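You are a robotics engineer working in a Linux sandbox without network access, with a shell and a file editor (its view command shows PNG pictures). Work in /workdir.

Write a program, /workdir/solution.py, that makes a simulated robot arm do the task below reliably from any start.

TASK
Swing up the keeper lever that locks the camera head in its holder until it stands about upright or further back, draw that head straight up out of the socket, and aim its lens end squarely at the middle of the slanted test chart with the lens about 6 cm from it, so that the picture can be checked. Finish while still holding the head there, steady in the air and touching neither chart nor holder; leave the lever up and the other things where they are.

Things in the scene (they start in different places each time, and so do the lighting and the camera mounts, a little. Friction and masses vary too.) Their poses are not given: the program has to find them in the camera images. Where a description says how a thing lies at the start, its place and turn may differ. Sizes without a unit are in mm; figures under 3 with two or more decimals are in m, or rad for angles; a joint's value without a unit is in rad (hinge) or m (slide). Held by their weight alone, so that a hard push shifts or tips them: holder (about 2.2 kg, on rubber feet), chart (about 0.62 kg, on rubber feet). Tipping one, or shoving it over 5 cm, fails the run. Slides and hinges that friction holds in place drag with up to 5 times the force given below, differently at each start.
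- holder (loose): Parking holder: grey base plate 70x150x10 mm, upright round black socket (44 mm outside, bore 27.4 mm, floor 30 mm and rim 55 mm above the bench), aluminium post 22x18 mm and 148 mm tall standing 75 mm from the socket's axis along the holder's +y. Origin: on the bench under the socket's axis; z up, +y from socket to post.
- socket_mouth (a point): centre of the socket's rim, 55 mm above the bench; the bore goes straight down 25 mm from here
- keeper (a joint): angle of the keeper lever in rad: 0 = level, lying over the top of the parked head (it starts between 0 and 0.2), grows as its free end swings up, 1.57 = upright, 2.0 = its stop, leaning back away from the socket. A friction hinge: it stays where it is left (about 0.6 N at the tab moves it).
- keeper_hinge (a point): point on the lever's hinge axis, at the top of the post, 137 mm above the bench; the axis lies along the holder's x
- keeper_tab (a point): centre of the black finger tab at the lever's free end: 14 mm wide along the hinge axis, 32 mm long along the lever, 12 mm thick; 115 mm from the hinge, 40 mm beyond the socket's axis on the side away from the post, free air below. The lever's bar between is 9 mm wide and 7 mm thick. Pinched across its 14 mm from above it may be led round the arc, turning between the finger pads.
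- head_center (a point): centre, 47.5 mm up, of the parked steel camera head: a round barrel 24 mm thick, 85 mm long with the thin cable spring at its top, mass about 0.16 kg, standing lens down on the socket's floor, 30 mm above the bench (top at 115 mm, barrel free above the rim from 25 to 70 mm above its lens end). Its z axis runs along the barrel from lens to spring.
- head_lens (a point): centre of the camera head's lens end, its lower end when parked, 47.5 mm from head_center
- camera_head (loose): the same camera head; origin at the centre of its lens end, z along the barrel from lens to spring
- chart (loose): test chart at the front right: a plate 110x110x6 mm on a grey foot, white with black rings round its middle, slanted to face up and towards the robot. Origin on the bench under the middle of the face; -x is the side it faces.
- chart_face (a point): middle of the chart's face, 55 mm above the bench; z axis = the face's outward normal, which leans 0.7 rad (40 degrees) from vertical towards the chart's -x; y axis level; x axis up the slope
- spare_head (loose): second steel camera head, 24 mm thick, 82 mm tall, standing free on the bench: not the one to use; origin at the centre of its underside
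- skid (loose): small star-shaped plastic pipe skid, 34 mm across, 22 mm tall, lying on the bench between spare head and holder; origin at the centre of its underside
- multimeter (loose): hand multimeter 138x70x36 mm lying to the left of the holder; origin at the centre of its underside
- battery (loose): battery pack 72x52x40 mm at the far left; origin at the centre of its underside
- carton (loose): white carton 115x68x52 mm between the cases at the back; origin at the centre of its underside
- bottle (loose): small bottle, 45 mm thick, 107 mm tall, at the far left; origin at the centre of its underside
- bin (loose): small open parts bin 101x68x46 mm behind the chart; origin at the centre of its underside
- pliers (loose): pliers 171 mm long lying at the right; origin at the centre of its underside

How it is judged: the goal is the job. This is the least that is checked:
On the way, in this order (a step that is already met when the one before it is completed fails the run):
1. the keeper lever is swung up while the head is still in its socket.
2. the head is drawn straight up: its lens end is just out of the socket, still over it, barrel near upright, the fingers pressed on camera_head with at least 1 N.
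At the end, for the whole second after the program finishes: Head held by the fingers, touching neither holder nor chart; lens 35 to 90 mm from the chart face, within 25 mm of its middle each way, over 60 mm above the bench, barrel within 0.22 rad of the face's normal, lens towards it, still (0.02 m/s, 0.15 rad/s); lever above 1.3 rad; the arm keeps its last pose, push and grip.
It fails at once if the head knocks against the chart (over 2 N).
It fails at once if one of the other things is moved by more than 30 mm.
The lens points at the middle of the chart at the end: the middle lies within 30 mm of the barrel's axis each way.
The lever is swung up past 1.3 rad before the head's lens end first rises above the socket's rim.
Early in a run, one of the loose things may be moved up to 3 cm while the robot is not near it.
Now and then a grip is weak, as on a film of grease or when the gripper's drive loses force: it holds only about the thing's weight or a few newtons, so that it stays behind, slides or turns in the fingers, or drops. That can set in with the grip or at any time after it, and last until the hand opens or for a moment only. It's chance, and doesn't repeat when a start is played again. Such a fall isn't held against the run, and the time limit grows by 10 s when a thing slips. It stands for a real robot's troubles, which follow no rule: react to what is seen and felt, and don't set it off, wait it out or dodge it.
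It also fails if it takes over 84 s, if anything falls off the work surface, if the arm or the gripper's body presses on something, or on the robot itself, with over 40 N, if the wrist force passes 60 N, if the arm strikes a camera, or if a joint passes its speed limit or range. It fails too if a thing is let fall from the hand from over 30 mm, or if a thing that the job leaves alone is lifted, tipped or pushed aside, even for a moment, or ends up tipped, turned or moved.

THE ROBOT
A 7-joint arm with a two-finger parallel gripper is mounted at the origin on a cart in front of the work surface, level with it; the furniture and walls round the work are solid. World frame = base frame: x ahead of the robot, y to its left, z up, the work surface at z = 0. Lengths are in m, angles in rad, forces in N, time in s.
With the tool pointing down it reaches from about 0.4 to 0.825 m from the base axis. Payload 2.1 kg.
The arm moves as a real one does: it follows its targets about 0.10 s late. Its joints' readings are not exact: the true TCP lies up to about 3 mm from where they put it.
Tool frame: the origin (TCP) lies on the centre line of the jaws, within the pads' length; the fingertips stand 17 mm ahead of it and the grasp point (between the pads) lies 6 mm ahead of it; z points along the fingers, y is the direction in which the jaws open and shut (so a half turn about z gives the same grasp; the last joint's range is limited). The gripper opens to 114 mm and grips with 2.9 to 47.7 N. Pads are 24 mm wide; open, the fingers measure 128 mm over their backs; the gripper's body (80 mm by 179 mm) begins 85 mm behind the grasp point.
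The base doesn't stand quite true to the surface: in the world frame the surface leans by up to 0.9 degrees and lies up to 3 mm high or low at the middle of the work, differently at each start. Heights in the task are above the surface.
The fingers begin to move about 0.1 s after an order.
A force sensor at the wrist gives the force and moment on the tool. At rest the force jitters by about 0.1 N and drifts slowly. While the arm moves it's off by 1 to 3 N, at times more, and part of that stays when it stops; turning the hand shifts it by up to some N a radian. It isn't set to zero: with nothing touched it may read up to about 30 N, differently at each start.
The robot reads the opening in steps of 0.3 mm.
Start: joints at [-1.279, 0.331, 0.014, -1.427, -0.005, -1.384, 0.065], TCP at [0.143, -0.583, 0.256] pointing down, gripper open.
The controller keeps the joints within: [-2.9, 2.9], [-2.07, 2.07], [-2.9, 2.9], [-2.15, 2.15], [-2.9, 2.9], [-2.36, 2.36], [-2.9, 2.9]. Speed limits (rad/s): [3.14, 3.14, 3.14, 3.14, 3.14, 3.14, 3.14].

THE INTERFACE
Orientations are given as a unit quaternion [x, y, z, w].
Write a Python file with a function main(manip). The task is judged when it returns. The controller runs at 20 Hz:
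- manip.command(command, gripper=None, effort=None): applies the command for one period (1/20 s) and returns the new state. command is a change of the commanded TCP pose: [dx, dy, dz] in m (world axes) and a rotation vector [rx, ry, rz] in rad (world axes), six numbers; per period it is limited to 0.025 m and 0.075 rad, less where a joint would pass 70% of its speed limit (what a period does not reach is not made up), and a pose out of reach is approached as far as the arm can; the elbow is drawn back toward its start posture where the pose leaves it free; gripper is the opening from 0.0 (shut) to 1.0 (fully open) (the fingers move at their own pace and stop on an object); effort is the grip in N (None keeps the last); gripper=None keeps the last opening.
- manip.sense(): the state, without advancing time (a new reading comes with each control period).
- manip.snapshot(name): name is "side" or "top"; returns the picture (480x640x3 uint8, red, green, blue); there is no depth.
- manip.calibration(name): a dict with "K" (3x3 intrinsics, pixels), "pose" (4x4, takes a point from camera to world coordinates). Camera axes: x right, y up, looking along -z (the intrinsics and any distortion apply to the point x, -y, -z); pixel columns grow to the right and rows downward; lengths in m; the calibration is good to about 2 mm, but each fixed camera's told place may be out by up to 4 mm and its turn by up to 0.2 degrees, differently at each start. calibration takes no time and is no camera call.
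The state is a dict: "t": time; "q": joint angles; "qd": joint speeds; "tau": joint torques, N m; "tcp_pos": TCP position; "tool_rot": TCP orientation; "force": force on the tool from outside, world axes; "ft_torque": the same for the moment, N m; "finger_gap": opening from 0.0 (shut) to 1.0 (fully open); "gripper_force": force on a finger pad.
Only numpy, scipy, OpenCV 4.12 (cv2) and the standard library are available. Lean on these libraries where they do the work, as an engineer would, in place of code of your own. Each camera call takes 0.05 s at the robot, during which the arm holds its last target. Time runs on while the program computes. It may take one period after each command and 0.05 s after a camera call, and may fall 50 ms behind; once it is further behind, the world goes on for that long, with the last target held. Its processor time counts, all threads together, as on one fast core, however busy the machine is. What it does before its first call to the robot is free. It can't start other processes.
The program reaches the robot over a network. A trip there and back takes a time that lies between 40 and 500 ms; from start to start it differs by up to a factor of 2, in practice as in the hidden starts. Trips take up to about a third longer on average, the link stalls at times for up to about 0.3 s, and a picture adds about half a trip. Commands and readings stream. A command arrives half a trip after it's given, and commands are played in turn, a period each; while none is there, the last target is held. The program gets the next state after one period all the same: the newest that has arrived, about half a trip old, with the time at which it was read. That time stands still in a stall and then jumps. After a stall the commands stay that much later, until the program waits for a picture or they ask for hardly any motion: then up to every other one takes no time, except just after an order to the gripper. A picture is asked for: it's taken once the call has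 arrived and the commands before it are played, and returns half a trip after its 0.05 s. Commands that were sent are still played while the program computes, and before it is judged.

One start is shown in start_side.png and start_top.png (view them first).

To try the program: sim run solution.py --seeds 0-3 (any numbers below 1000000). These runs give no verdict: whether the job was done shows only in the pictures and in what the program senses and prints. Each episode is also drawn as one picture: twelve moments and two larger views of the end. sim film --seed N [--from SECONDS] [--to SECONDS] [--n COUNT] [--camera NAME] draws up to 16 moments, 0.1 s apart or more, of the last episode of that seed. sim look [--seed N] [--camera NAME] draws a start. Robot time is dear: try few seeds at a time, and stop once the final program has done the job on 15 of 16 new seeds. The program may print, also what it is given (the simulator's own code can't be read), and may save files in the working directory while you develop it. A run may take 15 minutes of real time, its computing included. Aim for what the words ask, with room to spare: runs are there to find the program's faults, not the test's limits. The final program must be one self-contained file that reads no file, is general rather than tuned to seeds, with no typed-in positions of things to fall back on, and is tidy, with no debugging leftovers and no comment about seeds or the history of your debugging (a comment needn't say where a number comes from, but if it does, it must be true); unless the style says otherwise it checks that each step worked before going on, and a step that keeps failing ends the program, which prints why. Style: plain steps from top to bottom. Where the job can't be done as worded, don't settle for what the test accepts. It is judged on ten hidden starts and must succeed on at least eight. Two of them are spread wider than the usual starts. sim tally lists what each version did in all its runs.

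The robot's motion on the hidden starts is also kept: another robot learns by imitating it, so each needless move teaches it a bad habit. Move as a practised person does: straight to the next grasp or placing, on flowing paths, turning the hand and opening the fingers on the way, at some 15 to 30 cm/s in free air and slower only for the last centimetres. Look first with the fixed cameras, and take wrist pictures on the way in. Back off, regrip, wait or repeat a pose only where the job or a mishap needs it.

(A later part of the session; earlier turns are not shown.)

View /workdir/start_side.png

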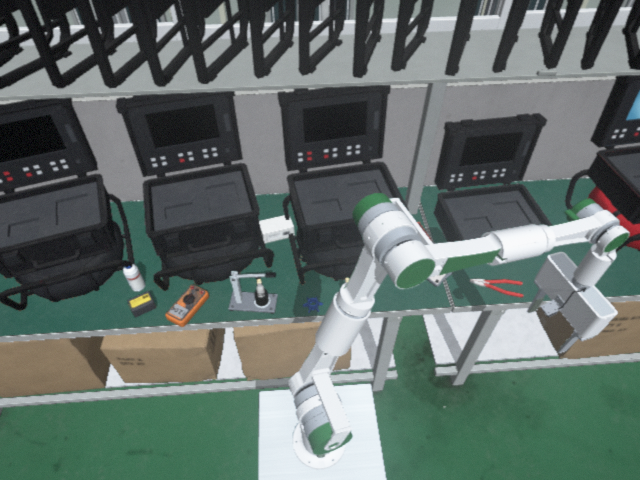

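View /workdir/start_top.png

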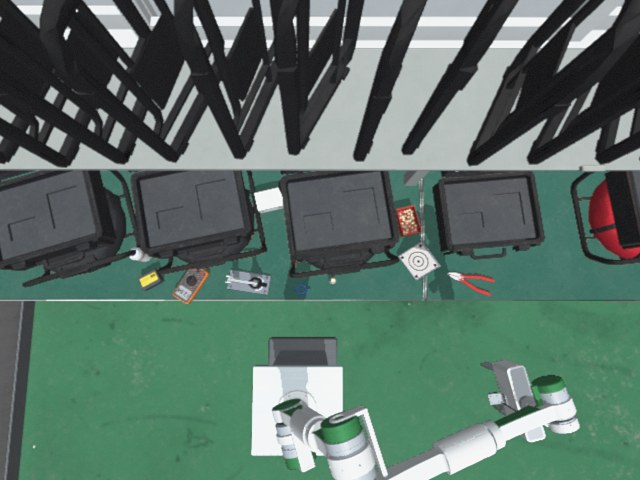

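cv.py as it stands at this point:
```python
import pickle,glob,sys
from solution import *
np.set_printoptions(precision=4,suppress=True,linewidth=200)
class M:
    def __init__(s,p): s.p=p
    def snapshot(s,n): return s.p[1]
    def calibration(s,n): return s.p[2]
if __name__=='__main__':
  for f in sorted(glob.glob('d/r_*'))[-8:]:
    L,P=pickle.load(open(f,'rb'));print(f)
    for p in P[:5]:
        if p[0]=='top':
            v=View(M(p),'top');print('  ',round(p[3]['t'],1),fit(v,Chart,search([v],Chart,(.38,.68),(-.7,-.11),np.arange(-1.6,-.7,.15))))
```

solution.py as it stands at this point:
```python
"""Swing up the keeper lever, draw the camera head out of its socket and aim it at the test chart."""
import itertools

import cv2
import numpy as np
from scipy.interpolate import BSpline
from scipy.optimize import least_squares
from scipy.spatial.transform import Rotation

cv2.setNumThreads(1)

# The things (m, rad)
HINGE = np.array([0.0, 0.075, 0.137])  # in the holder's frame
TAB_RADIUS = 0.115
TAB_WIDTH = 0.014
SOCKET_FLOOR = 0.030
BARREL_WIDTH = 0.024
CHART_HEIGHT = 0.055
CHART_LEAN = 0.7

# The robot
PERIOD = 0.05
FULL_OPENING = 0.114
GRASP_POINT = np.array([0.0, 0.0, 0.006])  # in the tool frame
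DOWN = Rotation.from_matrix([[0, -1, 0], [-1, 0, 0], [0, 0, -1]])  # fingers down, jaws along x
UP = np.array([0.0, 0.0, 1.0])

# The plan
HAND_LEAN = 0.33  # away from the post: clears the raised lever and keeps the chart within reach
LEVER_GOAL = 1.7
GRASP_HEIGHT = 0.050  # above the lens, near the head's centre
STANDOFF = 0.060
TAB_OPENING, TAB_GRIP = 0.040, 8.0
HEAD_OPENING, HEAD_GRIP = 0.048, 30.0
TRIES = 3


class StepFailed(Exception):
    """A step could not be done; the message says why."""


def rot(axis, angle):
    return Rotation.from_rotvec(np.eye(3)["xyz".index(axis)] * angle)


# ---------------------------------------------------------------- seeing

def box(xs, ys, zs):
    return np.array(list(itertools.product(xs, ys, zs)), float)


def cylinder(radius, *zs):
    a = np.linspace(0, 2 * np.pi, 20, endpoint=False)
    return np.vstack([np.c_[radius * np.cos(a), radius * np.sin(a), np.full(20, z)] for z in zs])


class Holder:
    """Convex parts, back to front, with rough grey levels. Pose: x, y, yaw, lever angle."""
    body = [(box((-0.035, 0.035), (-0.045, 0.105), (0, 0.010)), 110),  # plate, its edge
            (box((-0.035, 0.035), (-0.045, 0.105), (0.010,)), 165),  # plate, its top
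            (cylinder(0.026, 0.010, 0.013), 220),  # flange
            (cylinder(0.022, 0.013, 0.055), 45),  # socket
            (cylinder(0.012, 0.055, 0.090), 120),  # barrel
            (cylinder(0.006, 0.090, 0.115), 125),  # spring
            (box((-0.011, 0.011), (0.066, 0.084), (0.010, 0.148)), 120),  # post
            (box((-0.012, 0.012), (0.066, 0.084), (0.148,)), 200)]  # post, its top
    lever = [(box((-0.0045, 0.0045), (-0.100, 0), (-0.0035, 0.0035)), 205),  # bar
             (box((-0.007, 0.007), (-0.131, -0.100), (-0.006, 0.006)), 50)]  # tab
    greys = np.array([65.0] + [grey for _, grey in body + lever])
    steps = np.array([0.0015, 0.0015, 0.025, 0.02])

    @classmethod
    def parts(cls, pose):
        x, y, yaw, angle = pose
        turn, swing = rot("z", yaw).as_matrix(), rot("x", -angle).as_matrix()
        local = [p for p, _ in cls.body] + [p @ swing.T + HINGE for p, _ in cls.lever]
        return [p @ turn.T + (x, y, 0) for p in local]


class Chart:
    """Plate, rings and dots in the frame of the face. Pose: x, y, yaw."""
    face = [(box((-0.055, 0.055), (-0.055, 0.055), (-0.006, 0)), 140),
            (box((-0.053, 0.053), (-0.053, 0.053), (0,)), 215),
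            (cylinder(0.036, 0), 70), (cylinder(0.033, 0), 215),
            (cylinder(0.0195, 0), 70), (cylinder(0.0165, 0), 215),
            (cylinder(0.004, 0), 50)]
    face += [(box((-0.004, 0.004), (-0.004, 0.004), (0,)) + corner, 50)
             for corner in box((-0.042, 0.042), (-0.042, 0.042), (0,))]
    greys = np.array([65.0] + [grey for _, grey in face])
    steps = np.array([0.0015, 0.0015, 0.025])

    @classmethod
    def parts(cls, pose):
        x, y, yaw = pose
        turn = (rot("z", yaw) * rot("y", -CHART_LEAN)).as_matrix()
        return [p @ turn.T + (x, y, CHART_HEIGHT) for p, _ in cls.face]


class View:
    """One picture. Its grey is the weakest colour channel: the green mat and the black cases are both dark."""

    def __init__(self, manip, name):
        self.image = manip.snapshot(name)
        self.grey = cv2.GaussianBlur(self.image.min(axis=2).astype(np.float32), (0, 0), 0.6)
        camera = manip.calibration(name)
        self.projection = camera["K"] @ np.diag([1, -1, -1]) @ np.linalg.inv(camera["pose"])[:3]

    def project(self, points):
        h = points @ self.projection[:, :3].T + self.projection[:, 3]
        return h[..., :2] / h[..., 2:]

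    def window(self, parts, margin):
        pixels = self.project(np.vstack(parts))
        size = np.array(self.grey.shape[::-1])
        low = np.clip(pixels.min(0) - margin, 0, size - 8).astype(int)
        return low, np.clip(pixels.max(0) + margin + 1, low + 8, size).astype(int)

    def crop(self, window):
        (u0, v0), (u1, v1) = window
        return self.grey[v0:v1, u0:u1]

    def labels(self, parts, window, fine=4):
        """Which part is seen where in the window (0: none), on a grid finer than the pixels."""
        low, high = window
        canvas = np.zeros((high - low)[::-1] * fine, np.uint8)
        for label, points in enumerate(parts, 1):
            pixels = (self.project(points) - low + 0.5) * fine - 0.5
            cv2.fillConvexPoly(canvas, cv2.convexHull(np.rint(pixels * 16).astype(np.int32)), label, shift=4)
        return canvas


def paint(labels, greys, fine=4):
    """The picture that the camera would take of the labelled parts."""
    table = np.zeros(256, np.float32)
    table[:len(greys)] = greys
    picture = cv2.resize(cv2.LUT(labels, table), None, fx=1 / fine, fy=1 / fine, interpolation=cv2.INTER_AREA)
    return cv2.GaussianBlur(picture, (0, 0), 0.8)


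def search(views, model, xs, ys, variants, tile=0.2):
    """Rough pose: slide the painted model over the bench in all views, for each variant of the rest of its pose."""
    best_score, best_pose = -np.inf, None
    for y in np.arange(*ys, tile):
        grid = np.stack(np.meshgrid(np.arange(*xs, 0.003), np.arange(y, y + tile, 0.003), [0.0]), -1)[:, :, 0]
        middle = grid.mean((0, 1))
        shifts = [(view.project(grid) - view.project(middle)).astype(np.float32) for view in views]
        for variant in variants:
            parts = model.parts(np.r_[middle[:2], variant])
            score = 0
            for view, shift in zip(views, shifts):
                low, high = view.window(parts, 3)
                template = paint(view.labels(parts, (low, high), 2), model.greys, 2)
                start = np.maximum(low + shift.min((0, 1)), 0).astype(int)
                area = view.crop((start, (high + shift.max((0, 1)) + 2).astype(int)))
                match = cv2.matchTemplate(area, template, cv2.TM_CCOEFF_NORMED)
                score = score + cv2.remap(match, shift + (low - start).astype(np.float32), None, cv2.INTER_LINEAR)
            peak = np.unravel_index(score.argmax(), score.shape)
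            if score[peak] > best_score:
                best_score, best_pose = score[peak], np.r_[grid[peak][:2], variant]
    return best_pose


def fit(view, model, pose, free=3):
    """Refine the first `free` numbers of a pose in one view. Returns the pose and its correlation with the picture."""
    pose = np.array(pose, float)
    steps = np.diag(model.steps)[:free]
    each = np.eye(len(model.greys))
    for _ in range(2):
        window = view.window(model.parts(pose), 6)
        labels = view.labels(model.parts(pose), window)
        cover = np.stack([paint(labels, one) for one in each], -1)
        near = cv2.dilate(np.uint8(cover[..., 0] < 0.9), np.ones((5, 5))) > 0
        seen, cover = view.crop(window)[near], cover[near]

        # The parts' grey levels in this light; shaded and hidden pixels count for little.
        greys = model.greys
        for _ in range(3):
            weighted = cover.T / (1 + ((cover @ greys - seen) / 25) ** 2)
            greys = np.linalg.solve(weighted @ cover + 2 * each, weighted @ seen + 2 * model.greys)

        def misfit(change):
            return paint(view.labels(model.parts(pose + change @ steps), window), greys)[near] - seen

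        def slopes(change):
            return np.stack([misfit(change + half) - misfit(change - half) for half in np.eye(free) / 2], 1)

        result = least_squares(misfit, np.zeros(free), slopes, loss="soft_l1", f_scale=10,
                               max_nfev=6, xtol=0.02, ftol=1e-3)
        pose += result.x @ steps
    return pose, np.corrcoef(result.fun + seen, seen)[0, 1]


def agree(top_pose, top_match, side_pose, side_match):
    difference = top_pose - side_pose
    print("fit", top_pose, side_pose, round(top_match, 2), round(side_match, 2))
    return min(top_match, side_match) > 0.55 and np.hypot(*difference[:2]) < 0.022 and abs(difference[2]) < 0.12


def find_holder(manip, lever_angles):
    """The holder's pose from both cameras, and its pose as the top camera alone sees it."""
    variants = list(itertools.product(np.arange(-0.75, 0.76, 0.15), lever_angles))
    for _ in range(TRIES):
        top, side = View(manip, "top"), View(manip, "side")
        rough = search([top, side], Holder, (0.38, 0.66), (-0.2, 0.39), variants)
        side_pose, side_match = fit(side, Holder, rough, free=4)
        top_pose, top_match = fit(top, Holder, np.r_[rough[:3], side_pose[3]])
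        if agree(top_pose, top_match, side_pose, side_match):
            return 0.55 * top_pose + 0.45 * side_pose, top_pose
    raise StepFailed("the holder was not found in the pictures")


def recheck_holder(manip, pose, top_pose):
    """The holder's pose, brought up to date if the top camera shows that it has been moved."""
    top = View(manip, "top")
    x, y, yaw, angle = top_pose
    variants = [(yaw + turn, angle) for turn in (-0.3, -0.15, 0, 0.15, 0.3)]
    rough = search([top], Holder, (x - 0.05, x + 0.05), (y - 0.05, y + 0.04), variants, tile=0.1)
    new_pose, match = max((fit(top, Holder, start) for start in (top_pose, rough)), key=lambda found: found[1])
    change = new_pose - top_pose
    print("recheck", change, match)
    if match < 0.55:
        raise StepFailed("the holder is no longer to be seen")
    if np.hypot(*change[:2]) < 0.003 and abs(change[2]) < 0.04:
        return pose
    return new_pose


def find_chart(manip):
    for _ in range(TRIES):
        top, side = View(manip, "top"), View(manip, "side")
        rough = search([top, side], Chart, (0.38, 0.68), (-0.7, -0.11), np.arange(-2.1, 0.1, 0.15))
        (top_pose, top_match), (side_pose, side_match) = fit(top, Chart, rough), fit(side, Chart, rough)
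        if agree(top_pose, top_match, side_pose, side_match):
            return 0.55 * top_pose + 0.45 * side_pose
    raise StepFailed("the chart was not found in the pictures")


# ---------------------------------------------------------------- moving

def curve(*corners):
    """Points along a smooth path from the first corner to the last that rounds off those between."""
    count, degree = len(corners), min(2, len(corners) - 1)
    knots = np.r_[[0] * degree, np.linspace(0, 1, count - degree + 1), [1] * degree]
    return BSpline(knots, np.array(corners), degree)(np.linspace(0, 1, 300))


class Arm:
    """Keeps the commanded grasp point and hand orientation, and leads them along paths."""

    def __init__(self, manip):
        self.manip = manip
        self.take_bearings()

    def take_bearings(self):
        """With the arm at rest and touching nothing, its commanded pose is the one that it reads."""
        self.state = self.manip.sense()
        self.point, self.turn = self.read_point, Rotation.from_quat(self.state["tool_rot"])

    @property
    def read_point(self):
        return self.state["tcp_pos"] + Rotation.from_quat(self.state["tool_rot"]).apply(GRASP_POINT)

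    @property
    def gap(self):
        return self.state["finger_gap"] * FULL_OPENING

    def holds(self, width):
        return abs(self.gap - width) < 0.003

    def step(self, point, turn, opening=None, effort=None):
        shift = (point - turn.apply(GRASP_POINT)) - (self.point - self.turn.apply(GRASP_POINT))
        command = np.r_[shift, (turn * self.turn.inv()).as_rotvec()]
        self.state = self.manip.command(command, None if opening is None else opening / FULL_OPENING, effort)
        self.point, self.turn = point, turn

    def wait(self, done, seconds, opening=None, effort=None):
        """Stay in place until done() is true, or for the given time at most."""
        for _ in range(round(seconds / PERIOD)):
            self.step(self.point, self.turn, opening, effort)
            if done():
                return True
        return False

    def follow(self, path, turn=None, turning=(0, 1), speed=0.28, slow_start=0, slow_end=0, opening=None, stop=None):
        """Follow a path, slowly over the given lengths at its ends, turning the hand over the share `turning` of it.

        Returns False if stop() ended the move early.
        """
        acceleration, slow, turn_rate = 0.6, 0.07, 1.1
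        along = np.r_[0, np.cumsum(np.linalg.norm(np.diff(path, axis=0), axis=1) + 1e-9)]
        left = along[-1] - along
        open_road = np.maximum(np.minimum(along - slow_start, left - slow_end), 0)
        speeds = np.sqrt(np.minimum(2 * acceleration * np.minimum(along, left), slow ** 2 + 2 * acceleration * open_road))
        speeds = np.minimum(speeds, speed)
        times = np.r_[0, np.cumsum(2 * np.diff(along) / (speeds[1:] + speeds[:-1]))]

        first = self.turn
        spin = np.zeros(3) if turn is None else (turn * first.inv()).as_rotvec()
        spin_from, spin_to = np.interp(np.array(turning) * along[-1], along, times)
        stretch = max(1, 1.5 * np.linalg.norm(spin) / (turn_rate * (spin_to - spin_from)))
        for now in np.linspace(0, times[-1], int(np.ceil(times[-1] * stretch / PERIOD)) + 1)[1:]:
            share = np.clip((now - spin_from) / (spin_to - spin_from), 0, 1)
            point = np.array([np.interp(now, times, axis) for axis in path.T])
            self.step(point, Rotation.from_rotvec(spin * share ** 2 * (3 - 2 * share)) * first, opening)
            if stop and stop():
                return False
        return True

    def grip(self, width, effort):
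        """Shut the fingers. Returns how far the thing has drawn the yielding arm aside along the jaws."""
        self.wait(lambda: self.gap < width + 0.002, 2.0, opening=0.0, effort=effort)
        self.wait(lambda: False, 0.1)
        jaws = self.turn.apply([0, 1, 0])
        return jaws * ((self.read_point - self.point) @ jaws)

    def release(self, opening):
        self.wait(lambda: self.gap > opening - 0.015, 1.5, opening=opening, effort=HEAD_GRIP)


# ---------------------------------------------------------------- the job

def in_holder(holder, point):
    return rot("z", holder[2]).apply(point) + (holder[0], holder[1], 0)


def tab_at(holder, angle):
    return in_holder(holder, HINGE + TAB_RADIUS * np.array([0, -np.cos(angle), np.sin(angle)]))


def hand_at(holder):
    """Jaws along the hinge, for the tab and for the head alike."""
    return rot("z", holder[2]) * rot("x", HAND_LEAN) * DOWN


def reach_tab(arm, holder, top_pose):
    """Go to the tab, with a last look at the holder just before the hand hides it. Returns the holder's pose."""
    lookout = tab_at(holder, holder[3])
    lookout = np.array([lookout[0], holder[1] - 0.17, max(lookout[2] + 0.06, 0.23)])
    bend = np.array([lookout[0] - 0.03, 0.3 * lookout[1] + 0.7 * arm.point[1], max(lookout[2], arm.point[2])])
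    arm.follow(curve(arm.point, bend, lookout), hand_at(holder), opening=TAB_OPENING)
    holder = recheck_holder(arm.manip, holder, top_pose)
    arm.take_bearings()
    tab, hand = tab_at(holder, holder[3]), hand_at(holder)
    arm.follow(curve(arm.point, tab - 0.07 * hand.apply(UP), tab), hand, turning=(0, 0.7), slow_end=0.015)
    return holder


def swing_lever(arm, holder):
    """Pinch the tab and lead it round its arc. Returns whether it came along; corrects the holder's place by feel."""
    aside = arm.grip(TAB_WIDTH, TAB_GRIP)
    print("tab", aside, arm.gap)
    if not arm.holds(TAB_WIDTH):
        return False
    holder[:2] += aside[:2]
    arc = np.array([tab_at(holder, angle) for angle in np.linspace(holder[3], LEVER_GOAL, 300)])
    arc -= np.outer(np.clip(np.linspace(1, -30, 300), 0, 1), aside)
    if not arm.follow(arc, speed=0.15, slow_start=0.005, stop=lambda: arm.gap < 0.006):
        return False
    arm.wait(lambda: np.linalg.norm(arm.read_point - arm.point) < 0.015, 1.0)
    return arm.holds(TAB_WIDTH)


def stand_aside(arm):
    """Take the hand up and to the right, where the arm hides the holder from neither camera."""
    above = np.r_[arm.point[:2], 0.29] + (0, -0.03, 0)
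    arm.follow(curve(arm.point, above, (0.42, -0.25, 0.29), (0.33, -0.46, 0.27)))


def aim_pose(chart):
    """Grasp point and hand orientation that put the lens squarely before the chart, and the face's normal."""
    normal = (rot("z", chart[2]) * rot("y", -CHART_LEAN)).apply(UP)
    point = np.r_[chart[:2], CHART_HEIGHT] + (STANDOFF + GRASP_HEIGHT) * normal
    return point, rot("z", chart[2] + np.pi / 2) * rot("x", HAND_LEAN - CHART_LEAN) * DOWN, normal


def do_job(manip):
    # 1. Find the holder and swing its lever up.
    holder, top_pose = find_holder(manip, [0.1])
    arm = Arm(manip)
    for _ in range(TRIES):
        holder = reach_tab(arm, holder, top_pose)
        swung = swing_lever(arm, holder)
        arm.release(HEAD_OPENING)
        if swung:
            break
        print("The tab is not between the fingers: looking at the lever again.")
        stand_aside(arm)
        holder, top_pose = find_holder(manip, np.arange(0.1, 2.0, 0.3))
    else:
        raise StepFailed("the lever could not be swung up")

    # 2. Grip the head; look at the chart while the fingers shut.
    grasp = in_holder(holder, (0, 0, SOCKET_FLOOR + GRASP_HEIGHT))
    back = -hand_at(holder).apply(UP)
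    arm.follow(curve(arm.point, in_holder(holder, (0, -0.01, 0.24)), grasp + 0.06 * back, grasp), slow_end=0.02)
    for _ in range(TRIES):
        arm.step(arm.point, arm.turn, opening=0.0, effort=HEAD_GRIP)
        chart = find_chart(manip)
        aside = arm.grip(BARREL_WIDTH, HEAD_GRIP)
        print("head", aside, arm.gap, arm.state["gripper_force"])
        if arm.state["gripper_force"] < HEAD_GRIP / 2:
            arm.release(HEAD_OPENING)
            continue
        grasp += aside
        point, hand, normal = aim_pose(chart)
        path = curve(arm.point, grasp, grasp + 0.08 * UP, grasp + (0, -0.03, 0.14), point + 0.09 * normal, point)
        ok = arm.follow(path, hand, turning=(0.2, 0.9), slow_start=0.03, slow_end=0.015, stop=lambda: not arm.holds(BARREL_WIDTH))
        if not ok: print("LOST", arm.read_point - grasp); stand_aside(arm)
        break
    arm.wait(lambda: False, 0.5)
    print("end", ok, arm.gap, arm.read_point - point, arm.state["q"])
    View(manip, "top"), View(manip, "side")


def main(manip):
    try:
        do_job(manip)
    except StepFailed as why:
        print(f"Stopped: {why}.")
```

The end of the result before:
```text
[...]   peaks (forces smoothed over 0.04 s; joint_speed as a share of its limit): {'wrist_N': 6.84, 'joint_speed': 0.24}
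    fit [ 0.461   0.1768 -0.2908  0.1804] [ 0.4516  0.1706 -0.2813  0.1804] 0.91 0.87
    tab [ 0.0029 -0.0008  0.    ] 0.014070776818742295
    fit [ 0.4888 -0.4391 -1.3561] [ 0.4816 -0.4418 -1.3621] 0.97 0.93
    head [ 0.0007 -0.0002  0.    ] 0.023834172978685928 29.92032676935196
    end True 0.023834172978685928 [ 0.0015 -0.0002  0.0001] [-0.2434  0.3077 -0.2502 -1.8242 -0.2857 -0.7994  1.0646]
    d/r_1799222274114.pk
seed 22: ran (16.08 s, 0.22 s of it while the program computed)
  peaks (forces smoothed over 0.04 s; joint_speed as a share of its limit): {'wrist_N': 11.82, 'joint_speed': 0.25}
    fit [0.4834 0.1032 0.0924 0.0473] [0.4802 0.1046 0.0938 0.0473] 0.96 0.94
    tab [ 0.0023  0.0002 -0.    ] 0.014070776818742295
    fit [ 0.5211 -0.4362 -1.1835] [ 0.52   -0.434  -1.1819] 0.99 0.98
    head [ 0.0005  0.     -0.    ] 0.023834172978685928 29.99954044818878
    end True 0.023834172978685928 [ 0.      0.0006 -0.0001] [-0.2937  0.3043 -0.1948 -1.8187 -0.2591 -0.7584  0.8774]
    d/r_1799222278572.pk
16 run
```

```bash
cd /workdir; cat > ve.py <<'E'
from cv import *
A=[]
fs=sorted(glob.glob('d/r_*'))[-16:]
for f in fs:
    L,P=pickle.load(open(f,'rb'));row=[]
    for p in P[-2:]:
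        v=View(M(p),p[0]);s=p[3];r=Rotation.from_quat(s['tool_rot']);g=s['tcp_pos']+r.apply(GRASP_POINT)
        ax=(r*DOWN.inv()*rot('x',-HAND_LEAN)).apply(UP);lens=g-ax*GRASP_HEIGHT
        u,w=v.project(lens).astype(int);im=cv2.resize(v.image[w-24:w+24,u-24:u+24],None,fx=5,fy=5,interpolation=cv2.INTER_CUBIC)
        for d,c in((0,(255,0,0)),(-.025,(0,0,255)),(.085,(255,0,255))):
            q=(v.project(lens+ax*d)-(u-24,w-24)+.5)*5-.5;cv2.circle(im,tuple(q.astype(int).tolist()),2,c,-1)
        row.append(im)
    A.append(np.hstack(row))
cv2.imwrite('a.png',np.vstack([np.hstack(A[i:i+4]) for i in range(0,16,4)])[...,::-1])
E
python3 ve.py
```

View /workdir/a.png

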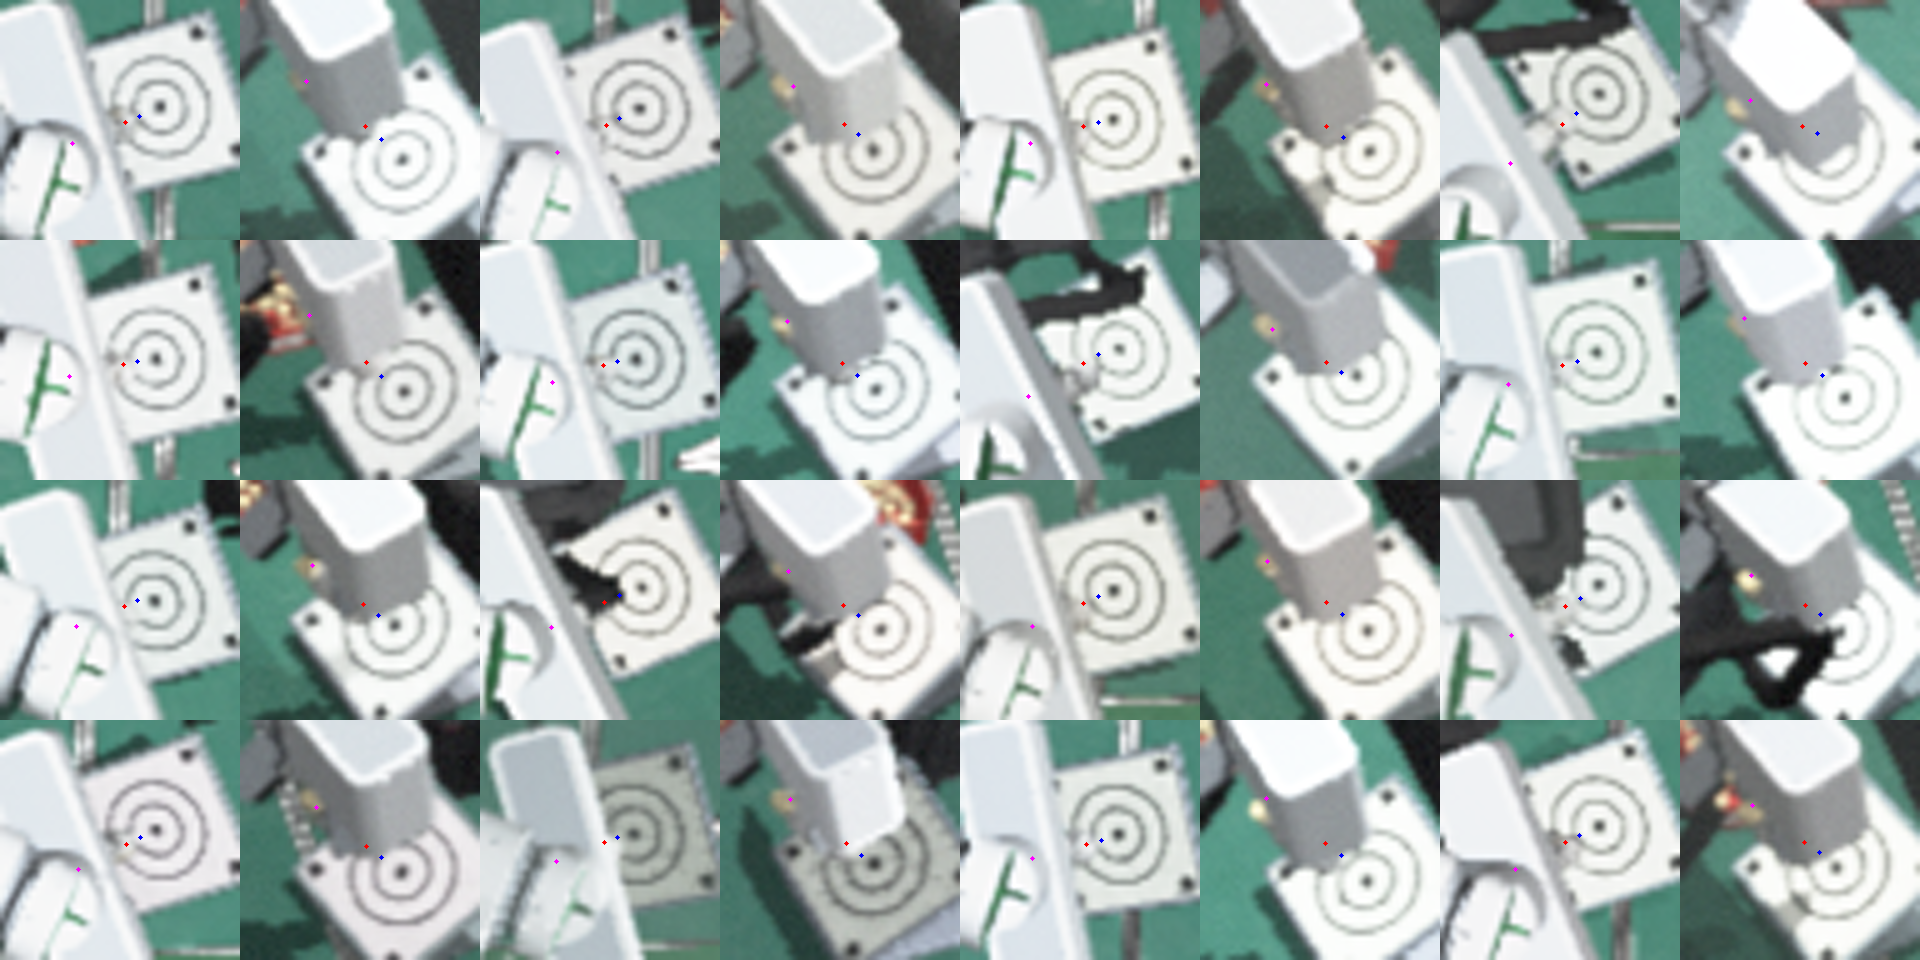

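```bash
cd /workdir; python3 - <<'E'
s=open('solution.py').read()
s=s.replace('''    View(manip, "top"), View(manip, "side")


''','''    View(manip, "top"), View(manip, "side")
    for roll in (.4,.8,1.2,1.7):
        arm.follow(curve(arm.point,point+1e-3*normal*roll),Rotation.from_rotvec(normal*roll)*hand); arm.wait(lambda:False,.3); print(arm.state['q'])
        View(manip, "top"), View(manip, "side")
    for p,t in (((.46,-.36,.24),rot('z',1.1)*rot('x',-.5)*DOWN),((.46,-.36,.25),rot('z',.3)*rot('x',-.8)*DOWN),((.46,-.30,.25),rot('z',-.3)*rot('x',.5)*DOWN)):
        arm.follow(curve(arm.point,np.array(p)),t); arm.wait(lambda:False,.3); print(arm.state['q'])
        View(manip, "top"), View(manip, "side")


''')
open('dbg.py','w').write(s+open('wrap.txt').read())
s=open('ve.py').read()
s=s.replace("[-16:]","[-1:]").replace("for p in P[-2:]","for p in P[-16:]").replace("    A.append(np.hstack(row))","    A=row").replace("range(0,16,4)","(0,4,8,12)").replace('24','32').replace('fx=5,fy=5','fx=6,fy=6').replace('*5-','*6-')
open('ve2.py','w').write(s)
E
sim run dbg.py --seeds 12-12; python3 ve2.py
```

View /workdir/a.png

```text
seed 12: ran (30.25 s, 0.33 s of it while the program computed)
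  peaks (forces smoothed over 0.04 s; joint_speed as a share of its limit): {'wrist_N': 7.05, 'joint_speed': 0.71}
  printed:
    fit [ 0.4558  0.1788 -0.1541  0.1377] [ 0.4517  0.1792 -0.1352  0.1377] 0.97 0.93
    recheck [ 0.     -0.0002  0.0004  0.    ] 0.9708665010392413
    tab [ 0.0011 -0.0002 -0.    ] 0.014070776818742295
    fit [ 0.5251 -0.4377 -1.2516] [ 0.5285 -0.4372 -1.2529] 0.97 0.94
    head [ 0.0008 -0.0001 -0.    ] 0.024121331689272503 14.762713015079498
    fit [ 0.5251 -0.4377 -1.2527] [ 0.5285 -0.4372 -1.253 ] 0.97 0.94
    head [ 0.0006 -0.0001 -0.    ] 0.023834172978685928 29.999744296073914
    end True 0.023834172978685928 [ 0.0004  0.0003 -0.    ] [-0.2536  0.3408 -0.2258 -1.7752 -0.2589 -0.7894  0.9591]
    [-0.2435  0.3777 -0.1723 -1.7376 -0.3996 -0.9057  0.7317]
    [-0.2033  0.418  -0.1477 -1.7256 -0.5454 -0.9815  0.508 ]
    [-0.1467  0.4454 -0.1468 -1.7516 -0.695  -1.0209  0.286 ]
    [-0.0674  0.4611 -0.1699 -1.8362 -0.8957 -1.0082  0.0209]
    [-0.453   0.0452 -0.2035 -1.8751  0.1392 -0.7425 -0.2588]
    [-0.2751  0.0079 -0.0323 -2.0938 -0.941  -0.7497  1.5306]
    [-0.7806  0.3706 -0.0187 -1.4407  0.4772 -1.568   0.9758]
    WEAK 8 [(9.94, 14.8), (9.99, 14.8), (10.04, 14.8)] [(10.24, 14.8), (10.29, 14.8)]
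    d/r_1799222410003.pk
seed 12 drawn, picture: /workdir/pics/film_49_12.png
1 run
```

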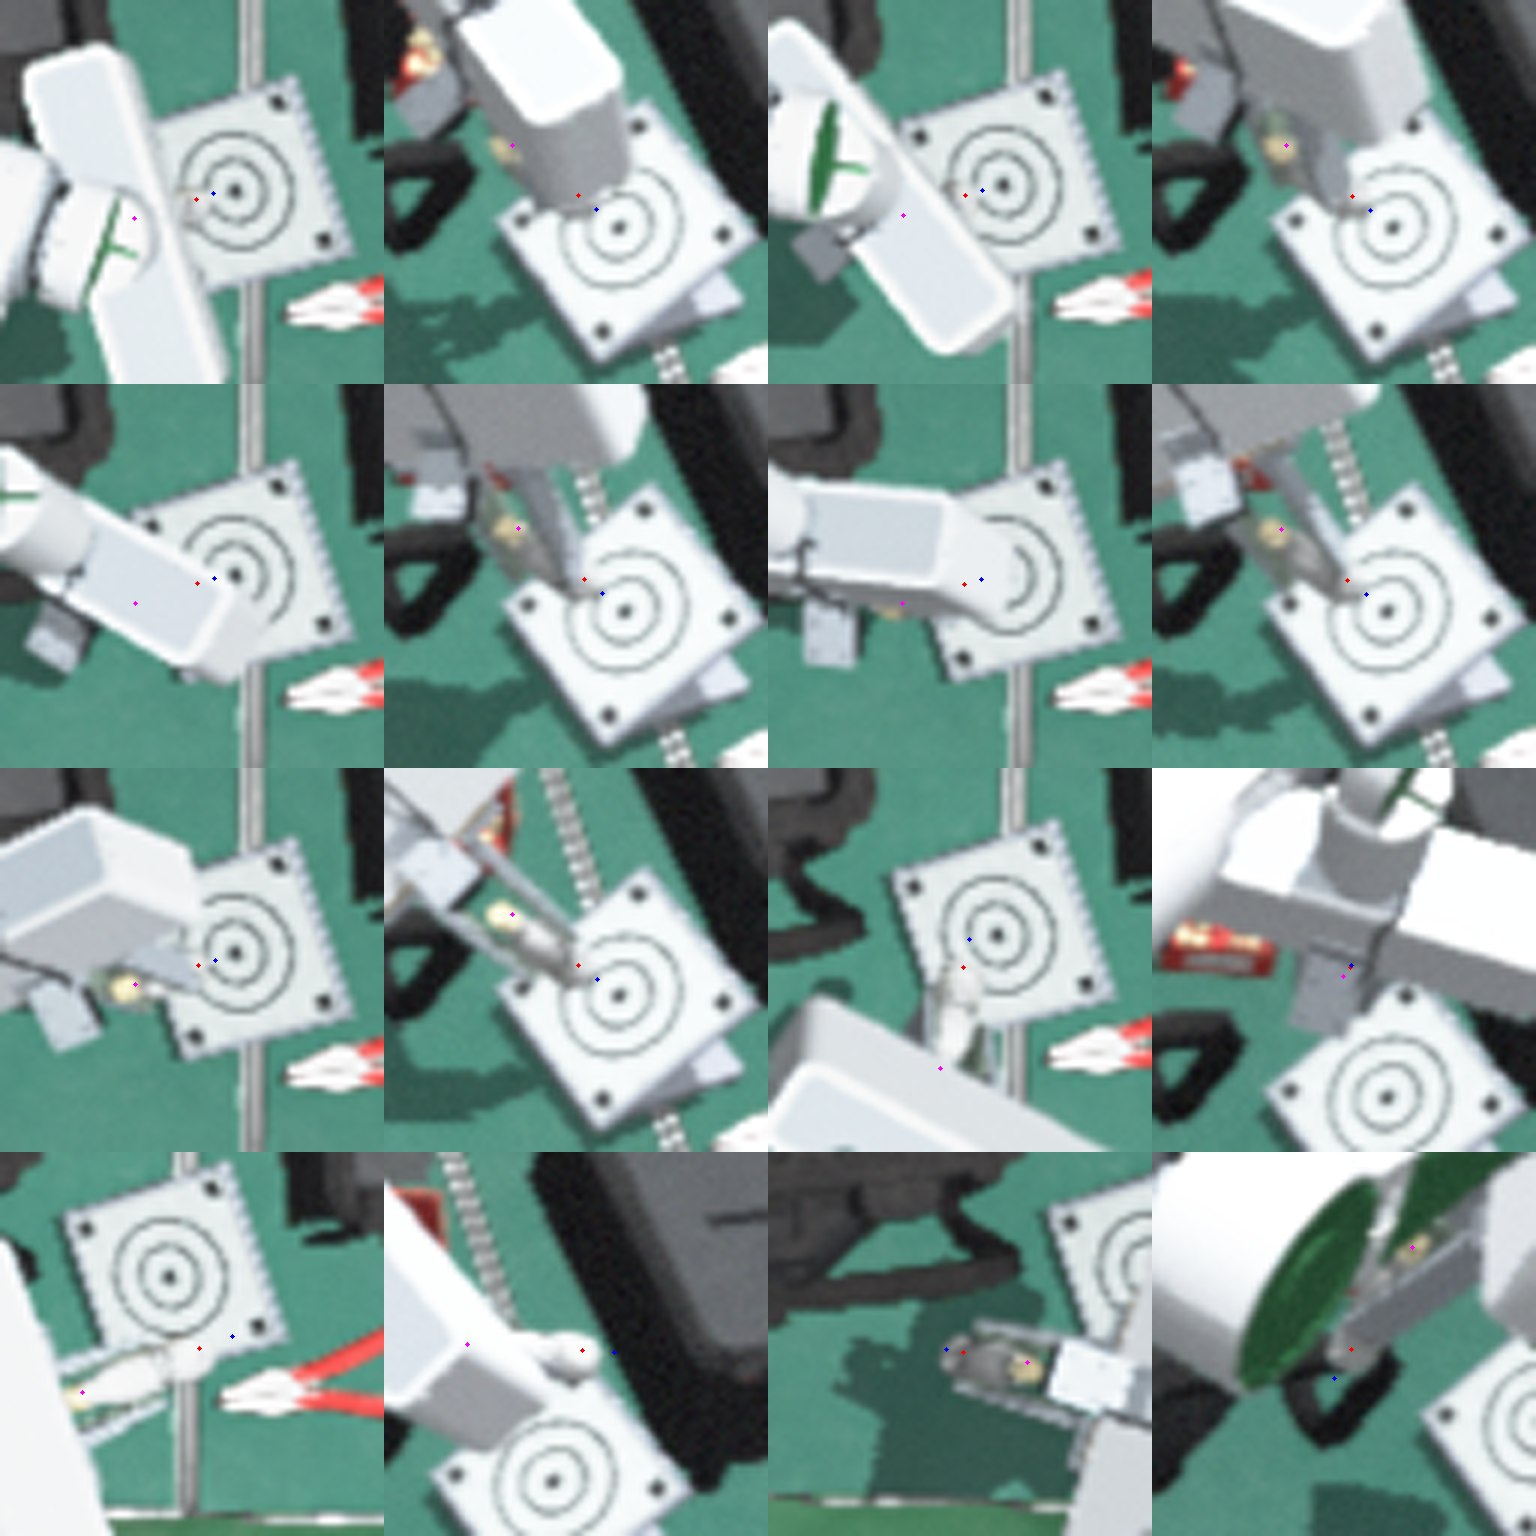

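```bash
cd /workdir; python3 - <<'E'
s=open('solution.py').read()
s=s.replace('''    return point, rot("z", chart[2] + np.pi / 2) * rot("x", HAND_LEAN - CHART_LEAN) * DOWN, normal''','''    return point, Rotation.from_rotvec(0.85 * normal) * rot("z", chart[2] + np.pi / 2) * rot("x", HAND_LEAN - CHART_LEAN) * DOWN, normal''')
open('solution.py','w').write(s)
w=open('wrap.txt').read()
w=w.replace("    class M:","    X={}\n    class M:").replace("            st=manip.command(c,g,e);","            c,g,e=FAULT(X,LOG,c,g,e)\n            st=manip.command(c,g,e);").replace("_main=main","_main=main\ndef FAULT(X,L,c,g,e): return c,g,e")
open('wrap.txt','w').write(w)
E
cat > f_drop.txt <<'E'
def FAULT(X,L,c,g,e):
    if L:
        s=L[-1][3]
        if 'y' not in X: X['y']=[.0,-.1,-.2,-.28][int(abs(L[0][3]['force'][0])*1000)%4]
        if 'n' not in X and s['gripper_force']>25 and s['tcp_pos'][2]>.13 and s['tcp_pos'][1]<X['y']: X['n']=0; print('DROP at',s['tcp_pos'])
        if 'n' in X:
            X['n']+=1
            if X['n']==1: g=.25
            if X['n']==6: g=0.
    return c,g,e
E
cat > go.sh <<'E'
cat solution.py wrap.txt $2 > dbg.py; sim run dbg.py --seeds $1 | grep -v -e 'printed:'
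E
bash go.sh 30-35 f_drop.txt | grep -v -e fit -e recheck
cat > vd.py <<'E'
from cv import *
A=[]
for f in sorted(glob.glob('d/r_*'))[-int(sys.argv[1]):]:
    L,P=pickle.load(open(f,'rb'))
    t=[p for p in P if p[0]=='top'][-1];s=[p for p in P if p[0]=='side'][-1]
    A.append(cv2.resize(np.hstack([t[1][220:330,200:480],s[1][220:330,200:480]]),None,fx=3,fy=3,interpolation=cv2.INTER_CUBIC))
cv2.imwrite('a.png',np.vstack(A)[...,::-1])
E
python3 vd.py 6
```

View /workdir/a.png

```text
seed 30: ran (18.52 s, 0.22 s of it while the program computed)
  peaks (forces smoothed over 0.04 s; joint_speed as a share of its limit): {'wrist_N': 8.23, 'joint_speed': 0.23}
    tab [ 0.0018 -0.0001 -0.    ] 0.014070776818742295
    head [ 0.0004 -0.     -0.    ] 0.023834172978685928 29.857522998936474
    DROP at [ 0.4864 -0.1055  0.222 ]
    LOST [ 0.0314 -0.2716  0.1305]
    end False 0.0005743174211731548 [-0.1938 -0.1121  0.1312] [-0.366   0.1295 -0.2791 -1.7754 -0.485  -1.0724  0.087 ]
    d/r_1799222507155.pk
seed 31: ran (17.9 s, 0.23 s of it while the program computed)
  peaks (forces smoothed over 0.04 s; joint_speed as a share of its limit): {'wrist_N': 6.69, 'joint_speed': 0.22}
    tab [-0.0008  0.     -0.    ] 0.014357935529328871
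    head [ 0.0004 -0.      0.    ] 0.023834172978685928 29.882657378911972
    DROP at [ 0.4557 -0.2028  0.2178]
    LOST [ 0.0068 -0.3536  0.1173]
    end False 0.0005743174211731548 [-0.142  -0.0809  0.1314] [-0.3673  0.0889 -0.2762 -1.827  -0.5101 -1.0004 -0.0034]
    d/r_1799222504824.pk
seed 32: ran (17.08 s, 0.23 s of it while the program computed)
  peaks (forces smoothed over 0.04 s; joint_speed as a share of its limit): {'wrist_N': 6.46, 'joint_speed': 0.22}
    tab [-0.0003 -0.     -0.    ] 0.014070776818742295
    head [0. 0. 0.] 0.023834172978685928 29.94779258966446
    DROP at [ 0.4959 -0.0028  0.2158]
    LOST [-0.024  -0.1286  0.1379]
    end False 0.0005743174211731548 [-0.1211 -0.0879  0.1311] [-0.669   0.3153 -0.1714 -1.4349 -0.093  -1.4497  0.1632]
    d/r_1799222507740.pk
seed 33: ran (17.88 s, 0.23 s of it while the program computed)
  peaks (forces smoothed over 0.04 s; joint_speed as a share of its limit): {'wrist_N': 8.74, 'joint_speed': 0.24}
    tab [ 0.003  -0.0004  0.    ] 0.014070776818742295
    head [ 0.0001 -0.      0.    ] 0.023834172978685928 29.983685589395463
    DROP at [ 0.4815 -0.281   0.1921]
    LOST [ 0.029 -0.481  0.077]
    end False 0.0005743174211731548 [-0.1542 -0.1006  0.1313] [-0.3486  0.1463 -0.2844 -1.769  -0.5155 -1.0927  0.1628]
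    d/r_1799222509635.pk
seed 34: ran (18.46 s, 0.24 s of it while the program computed)
  peaks (forces smoothed over 0.04 s; joint_speed as a share of its limit): {'wrist_N': 9.45, 'joint_speed': 0.26}
    tab [ 0.0018  0.0002 -0.    ] 0.014070776818742295
    head [ 0.0008  0.0001 -0.    ] 0.023834172978685928 29.93798129667084
    DROP at [ 0.4994 -0.2066  0.1877]
    LOST [ 0.0168 -0.4119  0.0711]
    end False 0.0005743174211731548 [-0.1762 -0.1879  0.1313] [-0.3295  0.1227 -0.3081 -1.7949 -0.5107 -1.0459  0.0813]
    d/r_1799222534888.pk
seed 35: ran (19.55 s, 0.3 s of it while the program computed)
  peaks (forces smoothed over 0.04 s; joint_speed as a share of its limit): {'wrist_N': 5.41, 'joint_speed': 0.23}
    tab [ 0.0017  0.0005 -0.    ] 0.014070776818742295
    head [ 0.0008  0.0002 -0.    ] 0.023834172978685928 29.998134970664978
    DROP at [ 0.448  -0.206   0.1959]
    LOST [-0.0813 -0.3754  0.0763]
    end False 0.0005743174211731548 [-0.1283 -0.1785  0.131 ] [-0.3405  0.0404 -0.3364 -1.8731 -0.4637 -0.897  -0.2402]
    d/r_1799222537200.pk
seed 30 drawn, picture: /workdir/pics/film_55_30.png
seed 31 drawn, picture: /workdir/pics/film_55_31.png
seed 32 drawn, picture: /workdir/pics/film_55_32.png
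seed 33 drawn, picture: /workdir/pics/film_55_33.png
seed 34 drawn, picture: /workdir/pics/film_55_34.png
seed 35 drawn, picture: /workdir/pics/film_55_35.png
6 run
```

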